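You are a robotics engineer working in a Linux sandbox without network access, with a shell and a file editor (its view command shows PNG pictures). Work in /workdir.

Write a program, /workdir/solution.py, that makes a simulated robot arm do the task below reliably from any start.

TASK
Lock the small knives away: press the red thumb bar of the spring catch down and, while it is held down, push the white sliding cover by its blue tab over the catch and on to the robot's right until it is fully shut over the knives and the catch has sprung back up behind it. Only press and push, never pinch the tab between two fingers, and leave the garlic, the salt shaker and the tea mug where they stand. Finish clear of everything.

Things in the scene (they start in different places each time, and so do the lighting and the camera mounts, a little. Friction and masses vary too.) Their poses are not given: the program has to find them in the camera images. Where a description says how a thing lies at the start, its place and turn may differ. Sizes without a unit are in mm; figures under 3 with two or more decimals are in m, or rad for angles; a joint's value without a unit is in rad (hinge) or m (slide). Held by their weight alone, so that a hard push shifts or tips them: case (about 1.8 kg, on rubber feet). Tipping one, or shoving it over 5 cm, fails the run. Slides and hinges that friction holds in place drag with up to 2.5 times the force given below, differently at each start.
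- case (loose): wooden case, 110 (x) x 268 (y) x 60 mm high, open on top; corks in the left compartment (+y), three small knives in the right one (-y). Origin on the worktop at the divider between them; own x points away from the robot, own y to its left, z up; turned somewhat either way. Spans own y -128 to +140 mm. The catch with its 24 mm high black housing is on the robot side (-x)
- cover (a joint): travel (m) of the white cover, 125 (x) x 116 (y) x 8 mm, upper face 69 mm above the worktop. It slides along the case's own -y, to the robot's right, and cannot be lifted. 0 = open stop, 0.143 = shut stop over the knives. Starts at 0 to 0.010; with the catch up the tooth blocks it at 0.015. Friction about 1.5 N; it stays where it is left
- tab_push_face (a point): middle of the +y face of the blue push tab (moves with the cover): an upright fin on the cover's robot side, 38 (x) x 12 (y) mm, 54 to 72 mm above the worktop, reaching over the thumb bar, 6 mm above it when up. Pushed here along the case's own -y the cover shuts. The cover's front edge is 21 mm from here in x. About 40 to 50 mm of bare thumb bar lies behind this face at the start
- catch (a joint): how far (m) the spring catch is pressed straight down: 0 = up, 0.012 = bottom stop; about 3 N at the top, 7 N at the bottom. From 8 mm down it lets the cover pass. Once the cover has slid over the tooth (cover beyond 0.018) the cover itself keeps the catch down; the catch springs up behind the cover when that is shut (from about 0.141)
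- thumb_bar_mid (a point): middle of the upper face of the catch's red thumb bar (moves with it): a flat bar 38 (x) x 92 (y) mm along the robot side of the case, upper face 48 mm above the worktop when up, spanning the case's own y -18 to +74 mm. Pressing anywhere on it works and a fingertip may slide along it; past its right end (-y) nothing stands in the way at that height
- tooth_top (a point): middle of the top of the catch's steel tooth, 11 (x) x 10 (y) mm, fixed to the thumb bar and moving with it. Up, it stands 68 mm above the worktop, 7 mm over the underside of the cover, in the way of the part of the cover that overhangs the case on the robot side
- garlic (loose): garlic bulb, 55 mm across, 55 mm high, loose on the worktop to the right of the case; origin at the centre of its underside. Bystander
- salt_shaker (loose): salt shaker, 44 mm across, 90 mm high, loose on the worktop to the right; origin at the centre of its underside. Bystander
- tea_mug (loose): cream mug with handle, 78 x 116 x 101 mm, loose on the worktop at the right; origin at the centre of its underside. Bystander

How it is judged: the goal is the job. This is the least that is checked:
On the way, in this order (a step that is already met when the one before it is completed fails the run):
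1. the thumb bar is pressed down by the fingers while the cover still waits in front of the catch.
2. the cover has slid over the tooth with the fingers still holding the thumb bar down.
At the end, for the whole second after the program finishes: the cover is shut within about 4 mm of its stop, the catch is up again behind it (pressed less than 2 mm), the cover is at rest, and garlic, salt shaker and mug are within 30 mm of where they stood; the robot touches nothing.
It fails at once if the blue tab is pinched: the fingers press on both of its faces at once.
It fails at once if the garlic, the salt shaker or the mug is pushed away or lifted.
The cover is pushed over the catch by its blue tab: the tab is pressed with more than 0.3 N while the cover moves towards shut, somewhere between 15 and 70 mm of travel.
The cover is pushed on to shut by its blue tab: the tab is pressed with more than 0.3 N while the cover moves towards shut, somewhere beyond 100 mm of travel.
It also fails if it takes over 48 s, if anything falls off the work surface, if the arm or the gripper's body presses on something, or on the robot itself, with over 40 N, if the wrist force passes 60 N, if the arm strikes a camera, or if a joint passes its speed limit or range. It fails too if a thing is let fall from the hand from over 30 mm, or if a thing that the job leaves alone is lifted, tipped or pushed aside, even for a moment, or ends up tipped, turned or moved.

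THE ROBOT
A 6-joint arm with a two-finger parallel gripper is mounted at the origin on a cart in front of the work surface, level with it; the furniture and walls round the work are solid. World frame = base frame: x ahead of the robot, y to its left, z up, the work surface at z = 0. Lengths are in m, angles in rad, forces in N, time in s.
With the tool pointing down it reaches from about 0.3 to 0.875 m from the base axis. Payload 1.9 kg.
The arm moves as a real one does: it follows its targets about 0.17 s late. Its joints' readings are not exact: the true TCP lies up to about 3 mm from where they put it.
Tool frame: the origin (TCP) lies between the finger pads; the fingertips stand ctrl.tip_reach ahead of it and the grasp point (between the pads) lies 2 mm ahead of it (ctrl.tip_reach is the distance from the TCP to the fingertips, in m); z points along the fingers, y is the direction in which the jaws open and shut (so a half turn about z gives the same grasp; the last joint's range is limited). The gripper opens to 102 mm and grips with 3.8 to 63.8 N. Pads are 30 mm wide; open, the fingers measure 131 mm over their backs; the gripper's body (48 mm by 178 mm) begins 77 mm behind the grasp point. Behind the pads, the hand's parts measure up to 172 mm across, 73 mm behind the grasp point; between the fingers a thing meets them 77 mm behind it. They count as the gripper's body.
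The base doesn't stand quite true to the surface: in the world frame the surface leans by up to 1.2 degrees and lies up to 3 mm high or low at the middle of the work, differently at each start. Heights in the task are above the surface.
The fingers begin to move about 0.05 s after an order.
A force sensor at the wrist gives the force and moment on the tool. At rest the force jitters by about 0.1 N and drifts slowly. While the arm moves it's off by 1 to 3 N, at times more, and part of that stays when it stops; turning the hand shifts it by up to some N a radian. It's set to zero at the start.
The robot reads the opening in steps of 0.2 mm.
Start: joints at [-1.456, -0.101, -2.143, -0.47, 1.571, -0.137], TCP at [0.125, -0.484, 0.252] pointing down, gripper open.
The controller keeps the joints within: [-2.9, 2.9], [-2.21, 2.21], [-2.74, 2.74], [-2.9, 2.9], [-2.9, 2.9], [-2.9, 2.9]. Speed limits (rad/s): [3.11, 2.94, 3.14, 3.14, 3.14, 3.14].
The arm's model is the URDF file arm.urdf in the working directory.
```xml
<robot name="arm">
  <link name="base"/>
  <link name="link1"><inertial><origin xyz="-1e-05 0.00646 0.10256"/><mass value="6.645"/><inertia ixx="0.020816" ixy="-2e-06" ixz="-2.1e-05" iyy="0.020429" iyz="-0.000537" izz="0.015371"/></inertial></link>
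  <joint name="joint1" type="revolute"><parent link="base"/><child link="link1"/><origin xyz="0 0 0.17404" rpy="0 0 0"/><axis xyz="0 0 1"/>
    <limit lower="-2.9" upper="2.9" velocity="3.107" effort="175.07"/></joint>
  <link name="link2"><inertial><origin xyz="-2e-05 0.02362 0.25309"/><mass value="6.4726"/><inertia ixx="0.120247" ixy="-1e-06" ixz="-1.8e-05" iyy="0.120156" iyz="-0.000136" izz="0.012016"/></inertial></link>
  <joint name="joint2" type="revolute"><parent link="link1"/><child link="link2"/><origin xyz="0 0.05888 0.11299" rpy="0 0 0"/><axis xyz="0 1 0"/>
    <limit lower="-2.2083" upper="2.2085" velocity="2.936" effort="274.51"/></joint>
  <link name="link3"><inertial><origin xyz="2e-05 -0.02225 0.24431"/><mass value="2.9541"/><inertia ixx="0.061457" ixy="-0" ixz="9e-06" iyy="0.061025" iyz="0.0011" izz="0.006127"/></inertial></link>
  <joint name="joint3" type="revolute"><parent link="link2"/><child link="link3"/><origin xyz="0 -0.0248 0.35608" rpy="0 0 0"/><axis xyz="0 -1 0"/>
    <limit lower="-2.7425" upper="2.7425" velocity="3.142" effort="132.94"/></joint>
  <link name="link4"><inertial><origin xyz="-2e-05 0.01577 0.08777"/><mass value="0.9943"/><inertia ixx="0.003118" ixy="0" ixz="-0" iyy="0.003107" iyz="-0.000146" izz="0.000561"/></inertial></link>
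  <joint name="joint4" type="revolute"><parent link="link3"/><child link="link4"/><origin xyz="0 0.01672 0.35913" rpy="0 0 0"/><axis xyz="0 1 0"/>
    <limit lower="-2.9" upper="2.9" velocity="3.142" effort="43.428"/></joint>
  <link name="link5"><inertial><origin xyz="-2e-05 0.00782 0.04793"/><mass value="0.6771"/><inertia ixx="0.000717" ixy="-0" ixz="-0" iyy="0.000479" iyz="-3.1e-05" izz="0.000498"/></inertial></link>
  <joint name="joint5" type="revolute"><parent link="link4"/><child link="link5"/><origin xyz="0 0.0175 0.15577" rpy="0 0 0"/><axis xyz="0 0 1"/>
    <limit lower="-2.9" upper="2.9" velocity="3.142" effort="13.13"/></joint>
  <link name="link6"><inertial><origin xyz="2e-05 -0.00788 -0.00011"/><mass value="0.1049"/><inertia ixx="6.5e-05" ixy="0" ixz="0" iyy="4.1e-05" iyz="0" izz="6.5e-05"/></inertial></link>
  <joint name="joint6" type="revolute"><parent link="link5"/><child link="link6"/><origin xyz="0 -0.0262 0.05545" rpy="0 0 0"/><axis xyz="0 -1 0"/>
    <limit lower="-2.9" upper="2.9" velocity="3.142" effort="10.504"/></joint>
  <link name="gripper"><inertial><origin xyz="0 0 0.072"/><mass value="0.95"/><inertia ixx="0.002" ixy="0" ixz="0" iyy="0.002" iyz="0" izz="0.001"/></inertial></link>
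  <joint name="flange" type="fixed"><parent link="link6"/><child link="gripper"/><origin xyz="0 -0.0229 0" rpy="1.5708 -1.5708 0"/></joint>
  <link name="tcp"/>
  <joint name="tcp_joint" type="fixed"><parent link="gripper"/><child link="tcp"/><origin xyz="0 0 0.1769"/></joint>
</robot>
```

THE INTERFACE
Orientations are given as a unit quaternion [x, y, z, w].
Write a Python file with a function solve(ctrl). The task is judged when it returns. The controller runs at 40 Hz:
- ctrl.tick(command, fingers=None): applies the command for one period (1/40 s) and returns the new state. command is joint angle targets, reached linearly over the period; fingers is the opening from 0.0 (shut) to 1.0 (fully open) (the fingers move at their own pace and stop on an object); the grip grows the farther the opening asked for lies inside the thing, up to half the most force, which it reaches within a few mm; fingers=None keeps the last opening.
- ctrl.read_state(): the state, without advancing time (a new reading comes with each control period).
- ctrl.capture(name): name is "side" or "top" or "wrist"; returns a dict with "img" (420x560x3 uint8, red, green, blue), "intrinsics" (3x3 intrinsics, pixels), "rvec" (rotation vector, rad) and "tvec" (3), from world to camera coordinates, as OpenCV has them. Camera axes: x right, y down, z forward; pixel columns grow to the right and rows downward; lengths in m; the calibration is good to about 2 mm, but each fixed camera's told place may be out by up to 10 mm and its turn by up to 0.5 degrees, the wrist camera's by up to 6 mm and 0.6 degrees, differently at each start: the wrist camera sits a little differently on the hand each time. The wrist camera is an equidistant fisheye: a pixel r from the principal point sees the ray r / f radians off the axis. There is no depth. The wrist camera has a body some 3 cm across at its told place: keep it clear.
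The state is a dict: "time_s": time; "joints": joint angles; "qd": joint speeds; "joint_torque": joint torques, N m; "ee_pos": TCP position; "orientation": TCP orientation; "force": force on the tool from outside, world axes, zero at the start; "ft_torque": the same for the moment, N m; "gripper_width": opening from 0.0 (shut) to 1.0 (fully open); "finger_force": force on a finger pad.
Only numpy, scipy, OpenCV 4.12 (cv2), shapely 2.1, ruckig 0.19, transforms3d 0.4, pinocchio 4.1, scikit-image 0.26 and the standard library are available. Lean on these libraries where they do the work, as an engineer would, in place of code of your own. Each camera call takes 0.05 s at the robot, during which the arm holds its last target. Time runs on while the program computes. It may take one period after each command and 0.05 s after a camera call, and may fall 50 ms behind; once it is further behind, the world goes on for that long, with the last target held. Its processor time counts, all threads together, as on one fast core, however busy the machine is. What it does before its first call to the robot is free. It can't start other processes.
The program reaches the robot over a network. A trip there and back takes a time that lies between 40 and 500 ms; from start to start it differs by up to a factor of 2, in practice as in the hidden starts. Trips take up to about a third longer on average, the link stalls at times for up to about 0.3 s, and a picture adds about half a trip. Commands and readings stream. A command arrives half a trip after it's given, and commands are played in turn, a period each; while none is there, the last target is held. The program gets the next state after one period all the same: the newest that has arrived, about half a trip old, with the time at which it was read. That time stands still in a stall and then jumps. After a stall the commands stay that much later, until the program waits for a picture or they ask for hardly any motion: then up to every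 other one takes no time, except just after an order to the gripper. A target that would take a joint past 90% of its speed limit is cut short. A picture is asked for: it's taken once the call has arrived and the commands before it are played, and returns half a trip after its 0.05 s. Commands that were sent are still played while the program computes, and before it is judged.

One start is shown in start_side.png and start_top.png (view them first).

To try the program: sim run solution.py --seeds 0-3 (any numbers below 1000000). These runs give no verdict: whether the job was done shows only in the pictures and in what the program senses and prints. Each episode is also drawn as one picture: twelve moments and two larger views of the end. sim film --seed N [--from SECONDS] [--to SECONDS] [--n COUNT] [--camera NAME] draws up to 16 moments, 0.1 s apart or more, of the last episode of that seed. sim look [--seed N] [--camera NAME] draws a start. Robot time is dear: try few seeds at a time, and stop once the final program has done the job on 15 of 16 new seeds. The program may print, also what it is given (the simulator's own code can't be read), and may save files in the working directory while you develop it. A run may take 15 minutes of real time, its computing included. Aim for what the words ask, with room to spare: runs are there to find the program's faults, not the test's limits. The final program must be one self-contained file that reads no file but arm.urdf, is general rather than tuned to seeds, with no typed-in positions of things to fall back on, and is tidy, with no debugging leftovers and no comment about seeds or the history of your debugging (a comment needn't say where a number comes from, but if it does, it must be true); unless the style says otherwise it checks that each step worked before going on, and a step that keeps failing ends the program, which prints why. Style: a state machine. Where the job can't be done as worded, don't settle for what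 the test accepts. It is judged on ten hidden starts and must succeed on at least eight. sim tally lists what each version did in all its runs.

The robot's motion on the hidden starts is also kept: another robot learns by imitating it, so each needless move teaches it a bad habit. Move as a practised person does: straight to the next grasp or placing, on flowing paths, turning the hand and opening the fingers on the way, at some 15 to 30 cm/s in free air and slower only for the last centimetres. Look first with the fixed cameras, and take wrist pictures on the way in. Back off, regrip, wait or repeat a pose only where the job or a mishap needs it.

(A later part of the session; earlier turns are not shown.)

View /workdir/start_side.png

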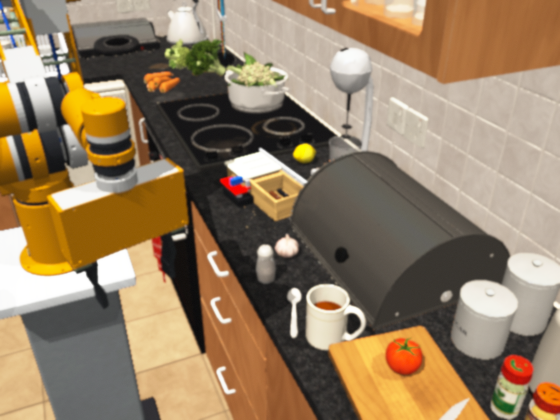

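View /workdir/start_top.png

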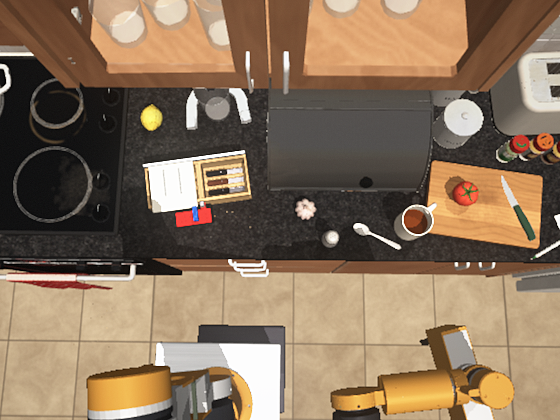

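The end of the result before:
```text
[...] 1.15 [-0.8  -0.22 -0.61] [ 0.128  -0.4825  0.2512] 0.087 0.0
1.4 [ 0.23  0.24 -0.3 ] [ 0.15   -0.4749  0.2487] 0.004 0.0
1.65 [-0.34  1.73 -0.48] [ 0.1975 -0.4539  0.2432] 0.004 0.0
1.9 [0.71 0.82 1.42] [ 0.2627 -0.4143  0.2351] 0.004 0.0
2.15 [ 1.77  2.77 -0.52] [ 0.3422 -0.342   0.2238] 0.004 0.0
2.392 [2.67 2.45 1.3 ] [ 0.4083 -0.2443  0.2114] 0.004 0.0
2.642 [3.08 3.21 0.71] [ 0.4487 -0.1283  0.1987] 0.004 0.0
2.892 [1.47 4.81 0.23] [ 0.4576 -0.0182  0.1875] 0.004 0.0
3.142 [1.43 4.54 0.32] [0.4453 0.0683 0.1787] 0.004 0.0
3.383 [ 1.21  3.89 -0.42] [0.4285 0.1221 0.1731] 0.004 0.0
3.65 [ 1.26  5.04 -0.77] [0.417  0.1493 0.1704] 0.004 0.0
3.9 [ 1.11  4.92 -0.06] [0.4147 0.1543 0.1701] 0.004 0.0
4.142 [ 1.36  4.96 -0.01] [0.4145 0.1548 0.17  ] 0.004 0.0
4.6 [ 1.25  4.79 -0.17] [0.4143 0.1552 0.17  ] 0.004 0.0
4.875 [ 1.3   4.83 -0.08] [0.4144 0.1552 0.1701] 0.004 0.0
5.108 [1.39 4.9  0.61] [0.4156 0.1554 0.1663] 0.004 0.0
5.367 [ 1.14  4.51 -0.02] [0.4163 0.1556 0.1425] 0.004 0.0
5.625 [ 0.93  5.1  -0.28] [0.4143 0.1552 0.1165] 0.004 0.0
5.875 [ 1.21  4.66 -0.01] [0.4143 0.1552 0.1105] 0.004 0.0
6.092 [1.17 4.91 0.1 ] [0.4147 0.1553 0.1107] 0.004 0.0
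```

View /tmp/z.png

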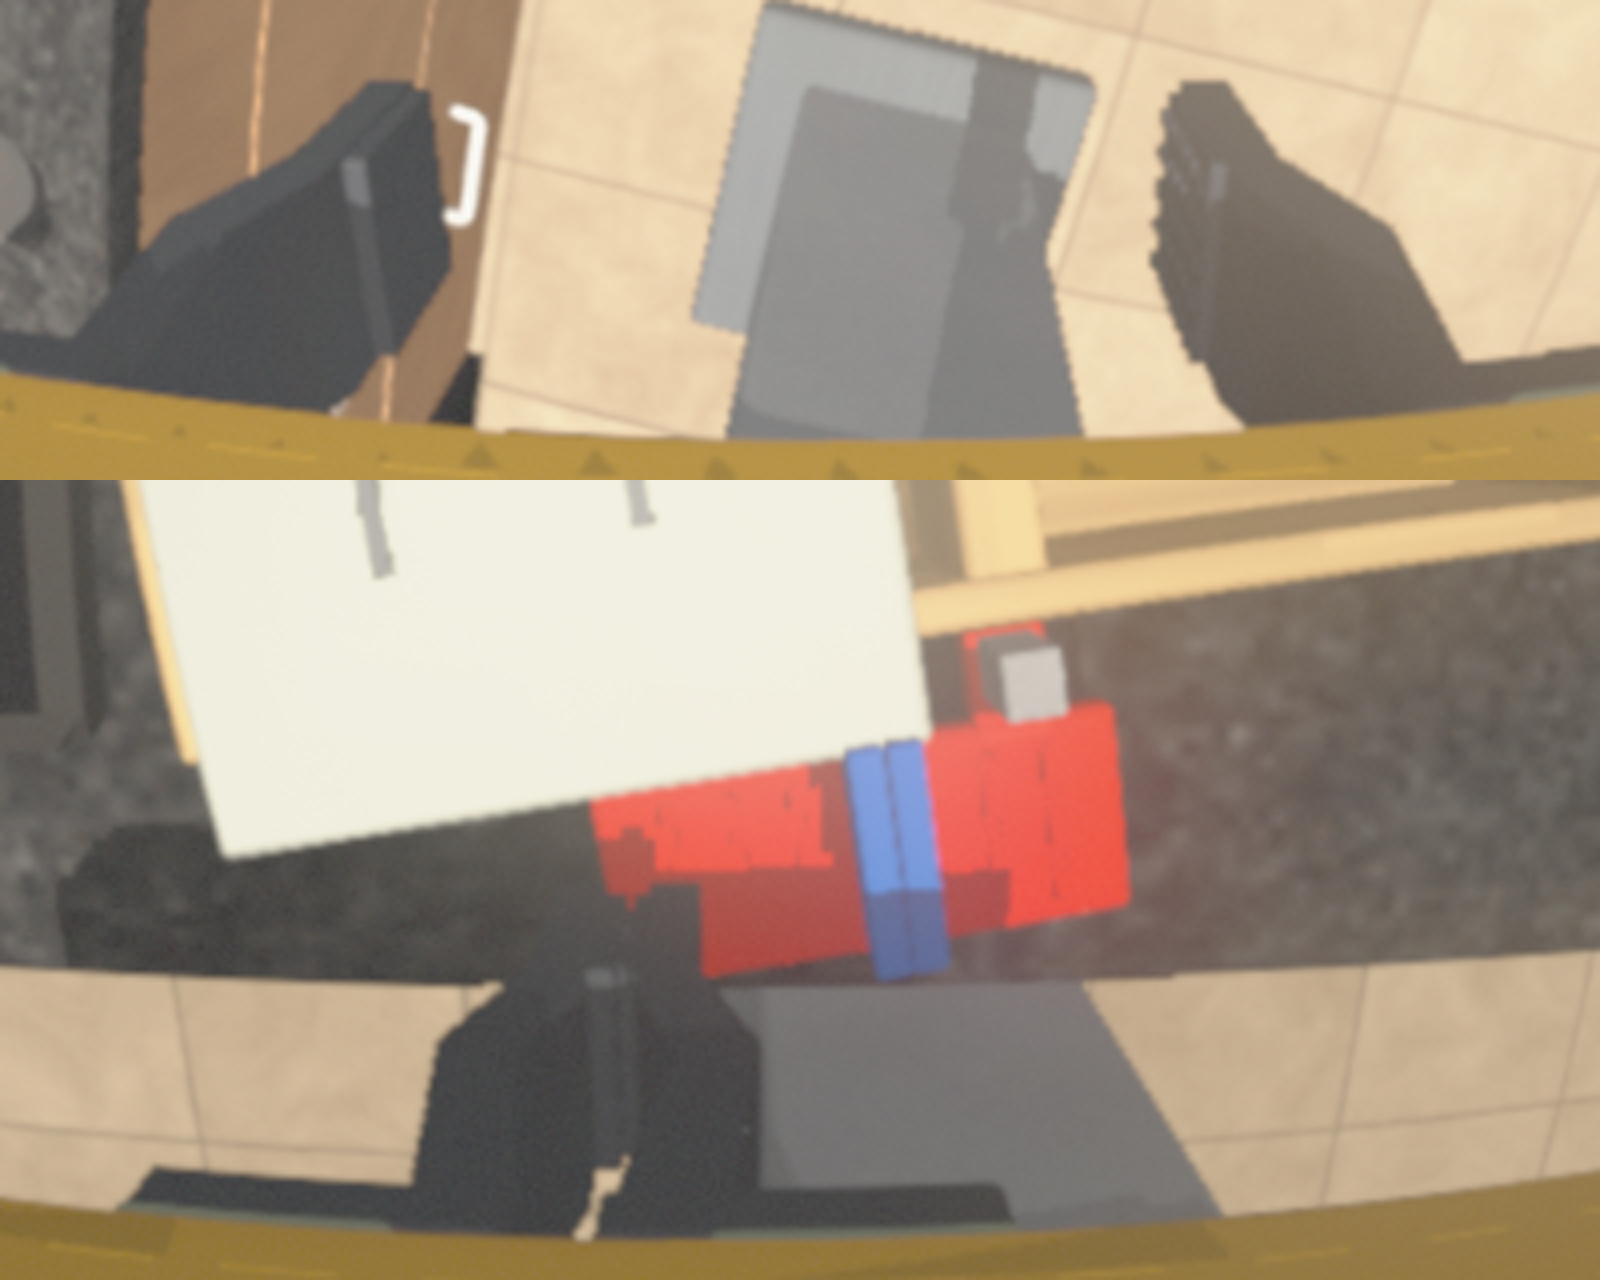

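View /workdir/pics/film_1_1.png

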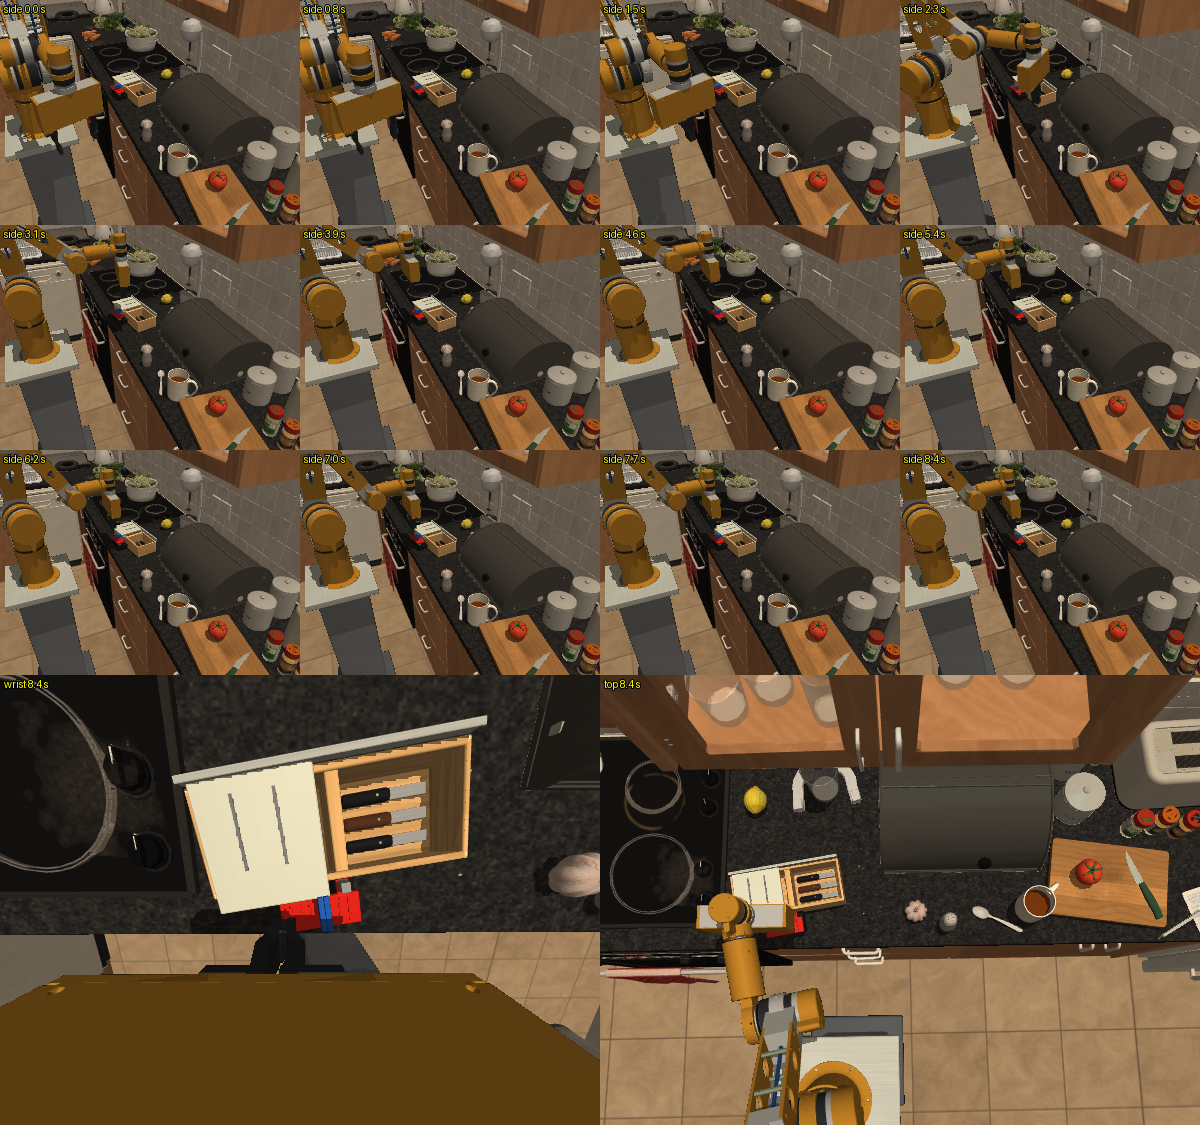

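```bash
cd /workdir; cat > dev/m.py <<'E'
import cv2,numpy as np,pickle
from scipy.spatial.transform import Rotation as Rot
o,l=pickle.load(open('dev/probe.pkl','rb'))
def proj(c,P):
    X=Rot.from_rotvec(np.ravel(c['rvec'])).apply(P.reshape(-1,3))+np.ravel(c['tvec']);K=c['intrinsics']
    r=np.hypot(X[:,0],X[:,1]);th=np.arctan2(r,X[:,2]);return (X[:,:2]*(th/r)[:,None]*K[0,0]+K[:2,2]).reshape(*P.shape[:-1],2).astype('f4')
ims=[]
for z in (.048,.070):
    a=np.radians(10);gx,gy=np.meshgrid(np.arange(150,-40,-.25)/1e3,np.arange(130,-70,-.25)/1e3,indexing='ij')
    P=np.stack([.412+gx*np.cos(a)-gy*np.sin(a),.125+gx*np.sin(a)+gy*np.cos(a),gx*0+z],-1)
    im=cv2.remap(o['w1']['img'],proj(o['w1'],P),None,cv2.INTER_CUBIC)[...,::-1].copy()
    im[::40,::4]=(0,255,0);im[::4,::40]=(0,255,0);ims.append(im)
cv2.imwrite('/tmp/z.png',np.hstack(ims))
c=o['w0'];s=c['s'];Rt=Rot.from_quat(s['orientation']);Rc=Rot.from_rotvec(np.ravel(c['rvec']));C=Rt.inv().apply(-Rc.inv().apply(np.ravel(c['tvec']))-s['ee_pos'])
for uv in [(152.2,230),(166.7,232),(354.6,230),(366.6,230),(379,249),(408,267),(425,299)]:
    d=(np.array(uv)-c['intrinsics'][:2,2])/c['intrinsics'][0,0];th=np.linalg.norm(d);r=Rt.inv().apply(Rc.inv().apply(np.r_[d/th*np.sin(th),np.cos(th)]))
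    print(uv,(C+r*(.014-C[2])/r[2]).round(4),(C+r*(.015-C[0])/r[0]).round(4))
print(o['w0']['img'][228:240,148:172,1]);print(o['w0']['img'][228:240,348:372,1])
E
python dev/m.py
```

View /tmp/z.png

```text
(152.2, 230) [ 0.0093 -0.0657  0.014 ] [ 0.015  -0.0589 -0.0015]
(166.7, 232) [ 0.0083 -0.0566  0.014 ] [ 0.015  -0.0496 -0.004 ]
(354.6, 230) [0.01   0.0504 0.014 ] [0.015  0.0471 0.0002]
(366.6, 230) [0.0099 0.0574 0.014 ] [ 0.015   0.0535 -0.    ]
(379, 249) [-0.002  0.066  0.014] [ 0.015   0.0531 -0.0252]
(408, 267) [-0.0146  0.0861  0.014 ] [ 0.015   0.0601 -0.0444]
(425, 299) [-0.0388  0.1023  0.014 ] [ 0.015   0.0575 -0.0691]
[[ 82  81  82  82  83  83  84  81  81  80  82  82  82  83  84  87  97 106
   96  84  81  82  81  81]
 [ 82  81  81  79  76  76  76  76  73  74  75  77  76  78  79  85  98 103
   93  82  82  83  82  82]
 [ 83  81  75  66  58  55  57  57  56  55  57  57  59  59  59  75  99 104
   89  81  82  83  81  82]
 [ 80  76  67  54  47  47  47  47  47  48  49  47  47  44  46  66  93  95
   83  80  80  81  83  82]
 [ 79  68  55  49  46  47  48  47  48  48  46  45  43  42  43  50  62  64
   61  70  80  82  83  82]
 [ 68  57  49  49  47  46  48  46  47  46  46  44  43  43  47  46  46  46
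   45  56  74  82  85  83]
 [ 57  50  47  47  47  48  48  48  48  47  46  43  43  45  48  47  45  43
   41  52  74  81  82  83]
 [ 51  48  49  48  47  48  46  47  46  45  43  41  46  47  48  46  44  40
   43  51  73  80  83  83]
 [ 48  47  46  47  47  47  47  47  43  42  42  44  46  48  45  44  41  39
   37  50  72  80  82  87]
 [ 47  48  48  48  48  47  47  42  42  42  46  47  49  45  44  41  37  39
   40  51  71  81  83  95]
 [ 47  48  47  48  48  46  44  42  43  46  45  48  45  43  42  38  37  39
   38  48  69  79  82  96]
 [ 47  48  48  47  47  44  42  45  45  46  47  47  45  41  41  38  38  37
   38  45  63  76  83  86]]
[[190 187 187 186 186 184 185 184 183 183 184 183 184 184 186 186 187 189
  190 192 192 193 194 193]
 [191 189 189 189 189 186 179 169 165 164 165 164 164 163 163 164 163 166
  170 184 191 193 193 193]
 [191 192 190 191 192 185 164 126 111 109 109 110 109 109 109 109 108 110
  127 161 186 193 195 195]
 [191 191 191 191 192 184 156 105  79  77  76  77  77  77  78  78  78  79
   88 125 166 189 195 195]
 [192 191 190 185 174 165 141  96  74  75  75  74  76  75  75  76  74  76
   77  94 137 180 194 195]
 [191 191 187 170 131 109  97  80  74  74  75  76  76  75  76  75  74  75
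   76  82 117 161 186 193]
 [192 191 188 164 108  76  73  73  74  72  73  75  75  74  73  75  75  76
   75  78  94 128 165 186]
 [193 192 186 161 105  74  72  73  72  72  74  73  73  74  74  75  74  75
   76  75  78  94 133 171]
 [193 185 170 143  97  72  71  73  73  73  73  73  74  75  74  74  74  74
   75  76  75  79 105 152]
 [189 171 129 103  84  71  71  73  73  71  73  73  74  73  73  74  74  75
   74  73  75  75  88 128]
 [186 164 110  86  80  73  70  71  73  73  72  73  73  73  74  73  73  73
   73  74  75  74  78  98]
 [186 162 108  83  79  74  71  71  72  71  71  72  72  73  73  72  73  73
   72  73  74  75  75  79]]
```

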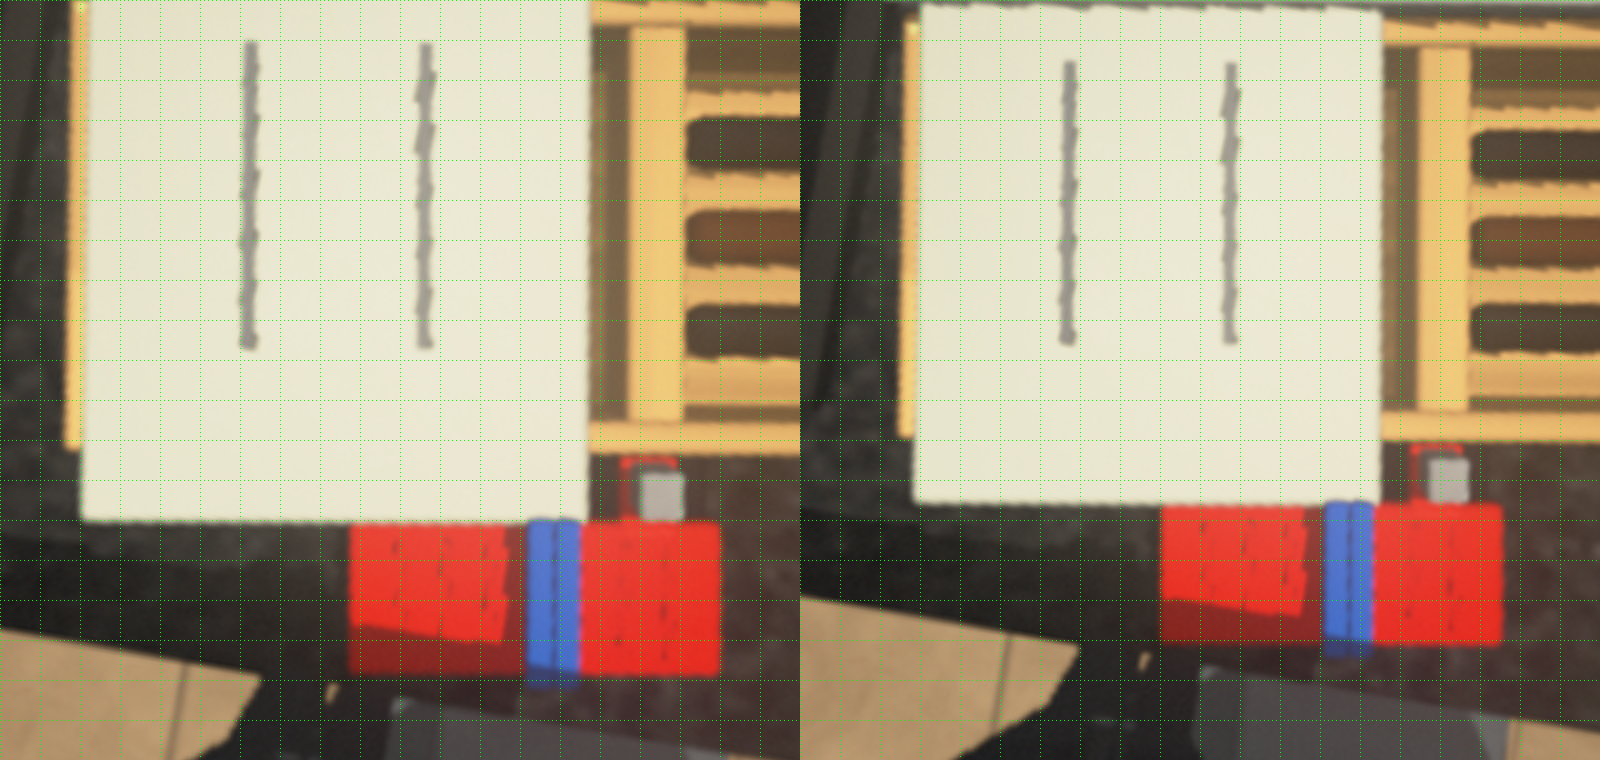

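```bash
cd /workdir; cat > dev/snap.py <<'E'
import pickle,glob
def solve(ctrl):
    o={n:ctrl.capture(n) for n in ('top','wrist')};o['s']=ctrl.read_state();print(o['s']['time_s'])
    import hashlib
    pickle.dump(o,open('dev/snap_%s.pkl'%hashlib.md5(o['top']['tvec'].tobytes()).hexdigest()[:6],'wb'))
E
sim run dev/snap.py --seeds 10-21 | grep -A1 printed | grep -v -e printed -e '--' | tr -d '\n'
python -c "
import cv2,numpy as np,pickle,glob
from scipy.spatial.transform import Rotation as Rot
I=[]
for f in sorted(glob.glob('dev/snap_*.pkl')):
    o=pickle.load(open(f,'rb'));c=o['wrist'];s=o['s'];Rt=Rot.from_quat(s['orientation']);Rc=Rot.from_rotvec(np.ravel(c['rvec']));C=Rt.inv().apply(-Rc.inv().apply(np.ravel(c['tvec']))-s['ee_pos'])
    print(C.round(4),(Rc*Rt).as_euler('zyx',degrees=True).round(1),c['intrinsics'][[0,0,1],[0,2,2]].round(1));I.append(cv2.resize(c['img'][180:320,100:460,::-1],None,fx=1.5,fy=1.5))
cv2.imwrite('/tmp/z.png',np.vstack([np.hstack(I[i:i+3]) for i in range(0,12,3)]))
"
```

View /tmp/z.png

```text
    0.3167    0.325    0.3167    0.3417    0.325    0.275    0.275    0.4083    0.3    0.45    0.2833    0.3167[ 0.0724  0.0097 -0.1579] [-90.    0.1  14.9] [331.7 281.6 201. ]
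[ 0.0724  0.0097 -0.1579] [-90.    0.1  14.9] [331.7 281.6 201. ]
[ 0.0724  0.0097 -0.1579] [-90.    0.1  14.9] [331.7 281.6 201. ]
[ 0.0724  0.0097 -0.1579] [-90.    0.1  14.9] [331.7 281.6 201. ]
[ 0.0724  0.0097 -0.1579] [-90.    0.1  14.9] [331.7 281.6 201. ]
[ 0.0724  0.0097 -0.1579] [-90.    0.1  14.9] [331.7 281.6 201. ]
[ 0.0724  0.0097 -0.1579] [-90.    0.1  14.9] [331.7 281.6 201. ]
[ 0.0724  0.0097 -0.1579] [-90.    0.1  14.9] [331.7 281.6 201. ]
[ 0.0724  0.0097 -0.1579] [-90.    0.1  14.9] [331.7 281.6 201. ]
[ 0.0724  0.0097 -0.1579] [-90.    0.1  14.9] [331.7 281.6 201. ]
[ 0.0724  0.0097 -0.1579] [-90.    0.1  14.9] [331.7 281.6 201. ]
[ 0.0724  0.0097 -0.1579] [-90.    0.1  14.9] [331.7 281.6 201. ]
```

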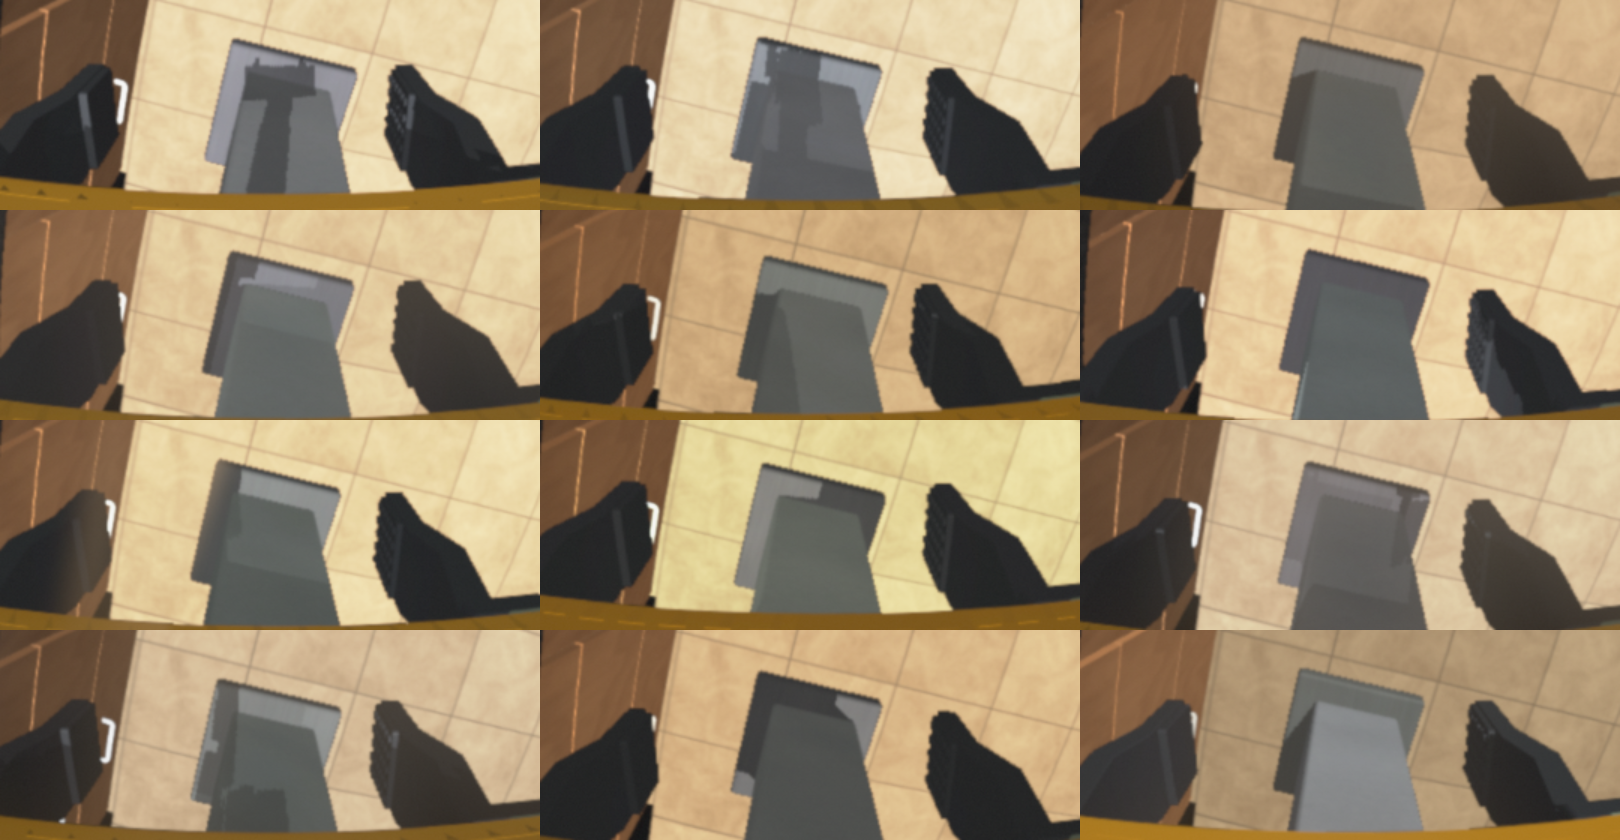

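```bash
cd /workdir; cat > solution.py <<'E'
"""Shut the knife case: hold the red thumb bar down with the shut fingertips, slide them
along it so that the back of one finger pushes the blue tab, and go on to the shut stop.

The catch frame has the case's own axes and y; its origin is on the worktop, on the centre
line of the thumb bar. Lengths are in m.
"""
from dataclasses import dataclass

import cv2
import numpy as np
import pinocchio as pin
from ruckig import InputParameter, OutputParameter, Result, Ruckig, Synchronization
from scipy.ndimage import gaussian_filter1d, map_coordinates
from scipy.optimize import least_squares
from scipy.spatial.transform import Rotation

cv2.setNumThreads(1)

DT = 1 / 40

# Parts as boxes (x, y and z ranges) in the catch frame, with the catch up and the cover open.
BAR = np.array([[-0.019, 0.019], [-0.018, 0.074], [0.042, 0.048]])
TAB = np.array([[-0.015, 0.023], [0.022, 0.034], [0.054, 0.072]])
COVER = np.array([[0.023, 0.148], [0.020, 0.136], [0.061, 0.069]])
BAR_TOP = BAR[2, 1]
TAB_FACE = TAB[1, 1]
SHUT_TRAVEL = 0.143

# Outline of a fully open finger in the tool frame: across its tip, then up its back.
FINGER_OUTLINE = np.array([[0.010, 0.0515, 0.014], [0.010, 0.0585, 0.014],
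                           [0.010, 0.0585, -0.012], [0.015, 0.0625, -0.044]])


class StepFailed(Exception):
    """A step did not have the effect it should have."""


# ---------------------------------------------------------------- seeing

class View:
    """A picture and its camera model; `mount_error` shifts the camera along its own axes."""

    def __init__(self, shot, fisheye=False, mount_error=0.0):
        self.fisheye = fisheye
        self.focal = np.diag(shot["intrinsics"])[:2]
        self.centre = np.asarray(shot["intrinsics"])[:2, 2]
        self.rotation = Rotation.from_rotvec(np.ravel(shot["rvec"])).as_matrix()
        self.translation = np.ravel(shot["tvec"]) - mount_error
        self.position = -self.rotation.T @ self.translation
        r, g, b = cv2.split(shot["img"].astype(np.float32))
        self.colour = {"red": (r - g) / (r + g + 30), "blue": (b - r) / (b + r + 30),
                       "white": b / 255, "dark": -np.log(r + 20)}

    def project(self, points):
        local = points @ self.rotation.T + self.translation
        side, depth = local[..., :2], local[..., 2:]
        if self.fisheye:
            radius = np.linalg.norm(side, axis=-1, keepdims=True) + 1e-12
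            return self.centre + self.focal * side * np.arctan2(radius, depth) / radius
        return self.centre + self.focal * side / depth

    def at_height(self, pixel, z):
        side = (pixel - self.centre) / self.focal
        if self.fisheye:
            angle = np.linalg.norm(side) + 1e-12
            side = side * np.tan(angle) / angle
        ray = self.rotation.T @ np.append(side, 1.0)
        return self.position + ray * (z - self.position[2]) / ray[2]

    def sample(self, colour, pixels):
        return map_coordinates(self.colour[colour], [pixels[..., 1], pixels[..., 0]],
                               order=1, mode="nearest")


def edge_normals(view, edges):
    """Pixels and outward picture normals along 3D edges that have the thing on their left."""
    pixels = view.project(edges)
    tangent = np.gradient(pixels, axis=1)
    tangent /= np.linalg.norm(tangent, axis=-1, keepdims=True)
    return pixels, np.stack([-tangent[..., 1], tangent[..., 0]], axis=-1)


def find_border(view, colour, pixels, normals, reach):
    """The first clear drop of a colour on the way out along each normal, and its steepness."""
    step = 0.25
    offsets = np.arange(-reach, reach + step, step)
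    profiles = view.sample(colour, pixels[:, None] + offsets[:, None] * normals[:, None])
    drop = -gaussian_filter1d(profiles, 0.7 / step, axis=1, order=1, mode="nearest") / step
    peak = (drop >= np.roll(drop, 1, axis=1)) & (drop >= np.roll(drop, -1, axis=1))
    first = np.argmax(peak & (drop >= 0.5 * drop.max(axis=1, keepdims=True)), axis=1)
    return pixels + offsets[first, None] * normals, drop[np.arange(len(first)), first]


def fit_edges(view, model, colours, guess, spread, reaches):
    """Fit model(parameters), an array of sampled edges, to the picture.

    Returns the parameters and, for each edge, the share of its samples that lie on a border.
    """
    least_drop = {"red": 0.04, "blue": 0.04, "white": 0.025, "dark": 0.025}
    values = np.array(guess, float)
    for reach in reaches:
        pixels, normals = edge_normals(view, model(values))
        found = [find_border(view, colour, p, n, reach)
                 for colour, p, n in zip(colours, pixels, normals)]
        border = np.array([place for place, _ in found])
        clear = np.array([drop > least_drop[c] for c, (_, drop) in zip(colours, found)])

        def misfit(v):
            return np.sum((view.project(model(v)) - border) * normals, axis=-1)

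        def residuals(v):
            error = misfit(v)[clear]
            return np.append(error / (1 + error ** 2) ** 0.25, (v - guess) / spread)

        values = least_squares(residuals, values, x_scale=spread, ftol=1e-4, max_nfev=12).x
    return values, np.mean(clear & (np.abs(misfit(values)) < 1.5), axis=1)


def sample_edges(ends, count=12, trim=0.1):
    """Points along each (start, end) pair, leaving out the corners."""
    ends = np.asarray(ends, float)
    share = np.linspace(trim, 1 - trim, count)[:, None]
    return ends[:, :1] + share * (ends[:, 1:] - ends[:, :1])


def wrist_mount_error(shot, tool):
    """How far the wrist camera sits from its told place, from where it sees the open fingers."""
    view = View(shot, fisheye=True)
    corners = [FINGER_OUTLINE[::-1], FINGER_OUTLINE * [1, -1, 1]]
    ends = np.array([pair for finger in corners for pair in zip(finger, finger[1:])])
    edges = sample_edges(ends, trim=0.2) @ tool.rotation.T + tool.translation

    def model(error):
        return edges - error @ view.rotation

    grid = np.arange(-0.008, 0.0085, 0.001)
    errors = np.stack(np.meshgrid(grid, grid, grid[2:-2:3]), axis=-1).reshape(-1, 3)
    pixels = view.project(edges[:, ::4] - (errors @ view.rotation)[:, None, None])
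    normals = edge_normals(view, edges)[1][:, ::4]
    contrast = view.sample("dark", pixels - 2 * normals) - view.sample("dark", pixels + 2 * normals)
    guess = errors[np.argmax(np.minimum(contrast, 0.5).sum(axis=(1, 2)))]
    error, support = fit_edges(view, model, ["dark"] * len(edges), guess, np.full(3, 0.004), (4, 3))
    if support.mean() < 0.5:
        raise StepFailed("the wrist camera does not see the open fingers")
    return error


@dataclass
class Case:
    """Where the catch frame is, how far the cover has slid and how far the catch is pressed."""
    x: float
    y: float
    z: float
    yaw: float
    travel: float
    pressed: float = 0.0

    def axes(self):
        c, s = np.cos(self.yaw), np.sin(self.yaw)
        return np.array([[c, -s, 0], [s, c, 0], [0, 0, 1]])

    def to_world(self, points):
        return np.asarray(points) @ self.axes().T + [self.x, self.y, self.z]

    def from_world(self, points):
        return (np.asarray(points) - [self.x, self.y, self.z]) @ self.axes()


def spot_case(view, yaws):
    """A rough Case: the red, bar-sized rectangle that lies in line with a blue blob."""
    blue = (view.colour["blue"] > 0.25) & (view.colour["white"] > 0.25)
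    _, _, stats, centres = cv2.connectedComponentsWithStats(blue.astype(np.uint8))
    areas = stats[1:, cv2.CC_STAT_AREA]
    cell = 0.002
    gx, gy = np.meshgrid(np.arange(-0.04, 0.04, cell), np.arange(-0.08, 0.22, cell), indexing="ij")
    grid = np.stack([gx, gy, np.full_like(gx, BAR_TOP)], axis=-1)
    size = np.round(np.ptp(BAR[[1, 0]], axis=1) / cell).astype(int) | 1
    best, best_fill = None, 0.7
    for blob in np.argsort(-areas)[:min(3, np.count_nonzero(areas >= 15))]:
        tab = view.at_height(centres[blob + 1], TAB[2, 1])
        for yaw in yaws:
            frame = Case(tab[0], tab[1], 0.0, yaw, 0.0)
            pixels = view.project(frame.to_world(grid))
            painted = np.maximum(view.sample("red", pixels), view.sample("blue", pixels))
            fill = cv2.blur(np.clip(painted * 5 - 0.5, 0, 1), tuple(size.tolist()),
                            borderType=cv2.BORDER_CONSTANT)
            if fill.max() > best_fill:
                best_fill = fill.max()
                origin = grid[np.unravel_index(fill.argmax(), fill.shape)] - [0, BAR[1].mean(), BAR_TOP]
                best = Case(*frame.to_world(origin), yaw, TAB[1].mean() + origin[1])
    if best is None:
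        raise StepFailed("no red thumb bar with a blue tab is in view")
    return best


def box_outline(box, eye):
    """The near (-x), right (-y) and left (+y) edges of a box's outline as seen from `eye`."""
    (x0, x1), (y0, y1), (z0, z1) = box
    near, right, left = (z0 if faces_eye else z1
                         for faces_eye in (eye[0] < x0, eye[1] < y0, eye[1] > y1))
    return [[(x0, y1, near), (x0, y0, near)],
            [(x0, y0, right), (x1, y0, right)],
            [(x1, y1, left), (x0, y1, left)]]


def measure_case(view, guess, spread):
    """Refine a Case on the outlines of the bar, the tab and the cover.

    `spread` is the uncertainty of the guess, in the order of the fields of Case.
    """
    def model(values):
        case = Case(*values)
        eye = case.from_world(view.position)
        slide = np.array([[0], [-case.travel], [0]])
        bar = BAR + [[-BLEED, BLEED], [-BLEED, BLEED], [-case.pressed, -case.pressed]]
        boxes = (bar, TAB + slide, COVER + slide)
        return case.to_world(sample_edges([e for box in boxes for e in box_outline(box, eye)]))

    colours = ["red"] * 3 + ["blue"] * 3 + ["white"] * 3
    values, support = fit_edges(view, model, colours, np.array(list(vars(guess).values())),
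                                np.array(spread), (9, 5, 3))
    if support.reshape(3, 3).mean(axis=1).min() < 0.4:
        raise StepFailed("the bar, the tab and the cover do not match the wrist picture")
    return Case(*values)
BLEED=0.0005
E
cat > dev/t1.py <<'E'
import sys;sys.path.insert(0,'.')
import solution as S,pickle,glob,numpy as np,cv2,time,pinocchio as pin
from scipy.spatial.transform import Rotation as Rot
from scipy.optimize import least_squares
np.set_printoptions(precision=4,suppress=True)
O=[pickle.load(open(f,'rb')) for f in sorted(glob.glob('dev/snap_*.pkl'))]
o,_=pickle.load(open('dev/probe.pkl','rb'));O.append(dict(top=o['top'],wrist=o['w0'],s=o['w0']['s']))
tool=lambda s:pin.SE3(Rot.from_quat(s['orientation']).as_matrix(),s['ee_pos'])
def edges(FO,T):
    c=[FO[::-1],FO*[1,-1,1]];return S.sample_edges([p for f in c for p in zip(f,f[1:])],trim=.2)@T.rotation.T+T.translation
for it in range(4):
    E=[]
    for d in O:
        t=time.time()
        try:E.append(S.wrist_mount_error(d['wrist'],tool(d['s'])))
        except S.StepFailed as e:print(e);E.append(np.zeros(3))
    E=np.array(E);print(time.time()-t,E.mean(0),E.std(0))
    if it==3:break
    B=[]
    for d,e in zip(O,E):
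        v=S.View(d['wrist'],True,e);p,n=S.edge_normals(v,edges(S.FINGER_OUTLINE,tool(d['s'])))
        B.append((S.View(d['wrist'],True),np.array([S.find_border(v,'dark',a,b,5)[0] for a,b in zip(p,n)]),n,tool(d['s'])))
    F0=S.FINGER_OUTLINE.copy()
    def res(x):
        FO=x[:12].reshape(4,3);ee=x[12:].reshape(-1,3)
        return np.concatenate([np.sum((v.project(edges(FO,T)-e@v.rotation)-b)*n,-1).ravel() for (v,b,n,T),e in zip(B,ee)]+[ee.mean(0)*2e4,(FO-F0).ravel()*300,(FO[:2,2]-.014)*1e4])
    r=least_squares(res,np.r_[F0.ravel(),E.ravel()],loss='soft_l1',x_scale=.001);S.FINGER_OUTLINE=r.x[:12].reshape(4,3);print(S.FINGER_OUTLINE,np.median(abs(r.fun)))
print(E*1e3)
I=[]
for d,e in zip(O,E):
    v=S.View(d['wrist'],True,e);im=cv2.resize(d['wrist']['img'][...,::-1],None,fx=2,fy=2)
    for p in v.project(edges(S.FINGER_OUTLINE,tool(d['s']))).reshape(-1,2):im[int(p[1]*2+1),int(p[0]*2+1)]=(0,255,0)
    I.append(im[420:600,160:900]);t=time.time();print(S.spot_case(S.View(d['top']),np.radians(np.arange(-42,43,3))),time.time()-t)
cv2.imwrite('/tmp/z.png',np.vstack([np.hstack(I[i:i+2]) for i in range(0,12,2)]))
for k in('w1','w2'):
    t=time.time();v=S.View(o[k],True,E[-1]);g=S.spot_case(v,np.radians([6,9,12]));print(g);print(S.measure_case(v,g,[.005,.005,.005,.05,.005,1e-4]),time.time()-t)
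E
python dev/t1.py
```

View /tmp/z.png

```text
0.01229238510131836 [0.0005 0.0015 0.0093] [0.0023 0.002  0.0025]
[[ 0.011   0.0515  0.014 ]
 [ 0.011   0.0614  0.014 ]
 [ 0.0126  0.06   -0.0177]
 [ 0.0124  0.0697 -0.0441]] 0.23396825922403747
0.014609575271606445 [ 0.0009 -0.0001  0.0005] [0.0024 0.0021 0.0026]
[[ 0.0094  0.0514  0.014 ]
 [ 0.0119  0.0605  0.014 ]
 [ 0.0135  0.0591 -0.0188]
 [ 0.0124  0.0689 -0.0446]] 0.27117179359522037
0.0129852294921875 [ 0.0008 -0.      0.0004] [0.0024 0.0021 0.0024]
[[ 0.009   0.0514  0.014 ]
 [ 0.012   0.0604  0.014 ]
 [ 0.0144  0.0582 -0.0213]
 [ 0.0129  0.0684 -0.0448]] 0.28874276866239723
0.012568235397338867 [ 0.0007  0.     -0.    ] [0.0024 0.0021 0.0023]
[[-0.4684  2.8515  0.0852]
 [ 0.4261  2.1528  2.6219]
 [-1.6467 -1.2399 -1.1385]
 [-3.2242  0.6614  1.0942]
 [ 3.3507 -1.2334 -4.9339]
 [-1.9526 -2.7258 -4.0985]
 [ 3.229   0.1621 -1.7788]
 [ 1.0811  3.8179  2.6699]
 [ 0.751  -2.3655  0.9401]
 [ 5.1685  1.2132  2.4902]
 [-0.8678 -2.9022  1.4802]
 [-0.5989  0.9514  0.9999]
 [ 3.5092 -1.2027 -0.7517]]
Case(x=np.float64(0.4486337743396687), y=np.float64(0.07371123435308648), z=np.float64(0.0), yaw=np.float64(-0.20943951023931956), travel=np.float64(0.006000000000000078), pressed=0.0) 0.019808292388916016
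Case(x=np.float64(0.44654683584847893), y=np.float64(0.1017705446160743), z=np.float64(0.0), yaw=np.float64(-0.15707963267948966), travel=np.float64(0.004000000000000076), pressed=0.0) 0.018420934677124023
Case(x=np.float64(0.43990635200968287), y=np.float64(0.06360932318906562), z=np.float64(0.0), yaw=np.float64(0.3141592653589793), travel=np.float64(0.006000000000000078), pressed=0.0) 0.020219087600708008
Case(x=np.float64(0.4641080152630551), y=np.float64(0.07220300463864437), z=np.float64(0.0), yaw=np.float64(-0.10471975511965978), travel=np.float64(0.0020000000000000746), pressed=0.0) 0.019618511199951172
Case(x=np.float64(0.45584874539609094), y=np.float64(0.08911582226249058), z=np.float64(0.0), yaw=np.float64(-0.20943951023931956), travel=np.float64(0.006000000000000078), pressed=0.0) 0.02027583122253418
Case(x=np.float64(0.4741526089086138), y=np.float64(0.11203619695113429), z=np.float64(0.0), yaw=np.float64(-0.20943951023931956), travel=np.float64(0.0020000000000000746), pressed=0.0) 0.01788163185119629
Case(x=np.float64(0.4974828162951542), y=np.float64(0.13632147520078758), z=np.float64(0.0), yaw=np.float64(-0.20943951023931956), travel=np.float64(0.004000000000000076), pressed=0.0) 0.02009272575378418
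Case(x=np.float64(0.4079022030578442), y=np.float64(0.05931774111827465), z=np.float64(0.0), yaw=np.float64(-0.05235987755982989), travel=np.float64(0.0020000000000000746), pressed=0.0) 0.01900768280029297
Case(x=np.float64(0.4462379049680235), y=np.float64(0.09649457523267785), z=np.float64(0.0), yaw=np.float64(-0.05235987755982989), travel=np.float64(0.006000000000000078), pressed=0.0) 0.019419431686401367
Case(x=np.float64(0.45915924711879946), y=np.float64(0.10086588477918654), z=np.float64(0.0), yaw=np.float64(-0.2617993877991494), travel=np.float64(0.00800000000000008), pressed=0.0) 0.018853187561035156
Case(x=np.float64(0.4148285528259065), y=np.float64(0.07396116345614506), z=np.float64(0.0), yaw=np.float64(-0.10471975511965978), travel=np.float64(0.00800000000000008), pressed=0.0) 0.019182443618774414
Case(x=np.float64(0.4091482809631918), y=np.float64(0.05105015577345082), z=np.float64(0.0), yaw=np.float64(-0.05235987755982989), travel=np.float64(0.004000000000000076), pressed=0.0) 0.018760204315185547
Case(x=np.float64(0.4142411598973573), y=np.float64(0.09941326357155932), z=np.float64(0.0), yaw=np.float64(0.15707963267948966), travel=np.float64(0.004000000000000076), pressed=0.0) 0.01900005340576172
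Case(x=np.float64(0.41799699458818057), y=np.float64(0.08915412314379087), z=np.float64(0.0), yaw=np.float64(0.15707963267948966), travel=np.float64(0.0020000000000000746), pressed=0.0)
Case(x=np.float64(0.41978580248994546), y=np.float64(0.09055223981900896), z=np.float64(0.0009448245932984453), yaw=np.float64(0.17174548303870954), travel=np.float64(0.003456494900562137), pressed=np.float64(-1.5732737389481552e-05)) 0.020140647888183594
Case(x=np.float64(0.417213246880409), y=np.float64(0.08873405049126085), z=np.float64(0.0), yaw=np.float64(0.15707963267948966), travel=np.float64(0.0020000000000000746), pressed=0.0)
Case(x=np.float64(0.41991908961084745), y=np.float64(0.09023344037641108), z=np.float64(0.0009836910434307294), yaw=np.float64(0.17289276496595854), travel=np.float64(0.0034802423738564386), pressed=np.float64(-1.2477206526624752e-05)) 0.023989439010620117
```

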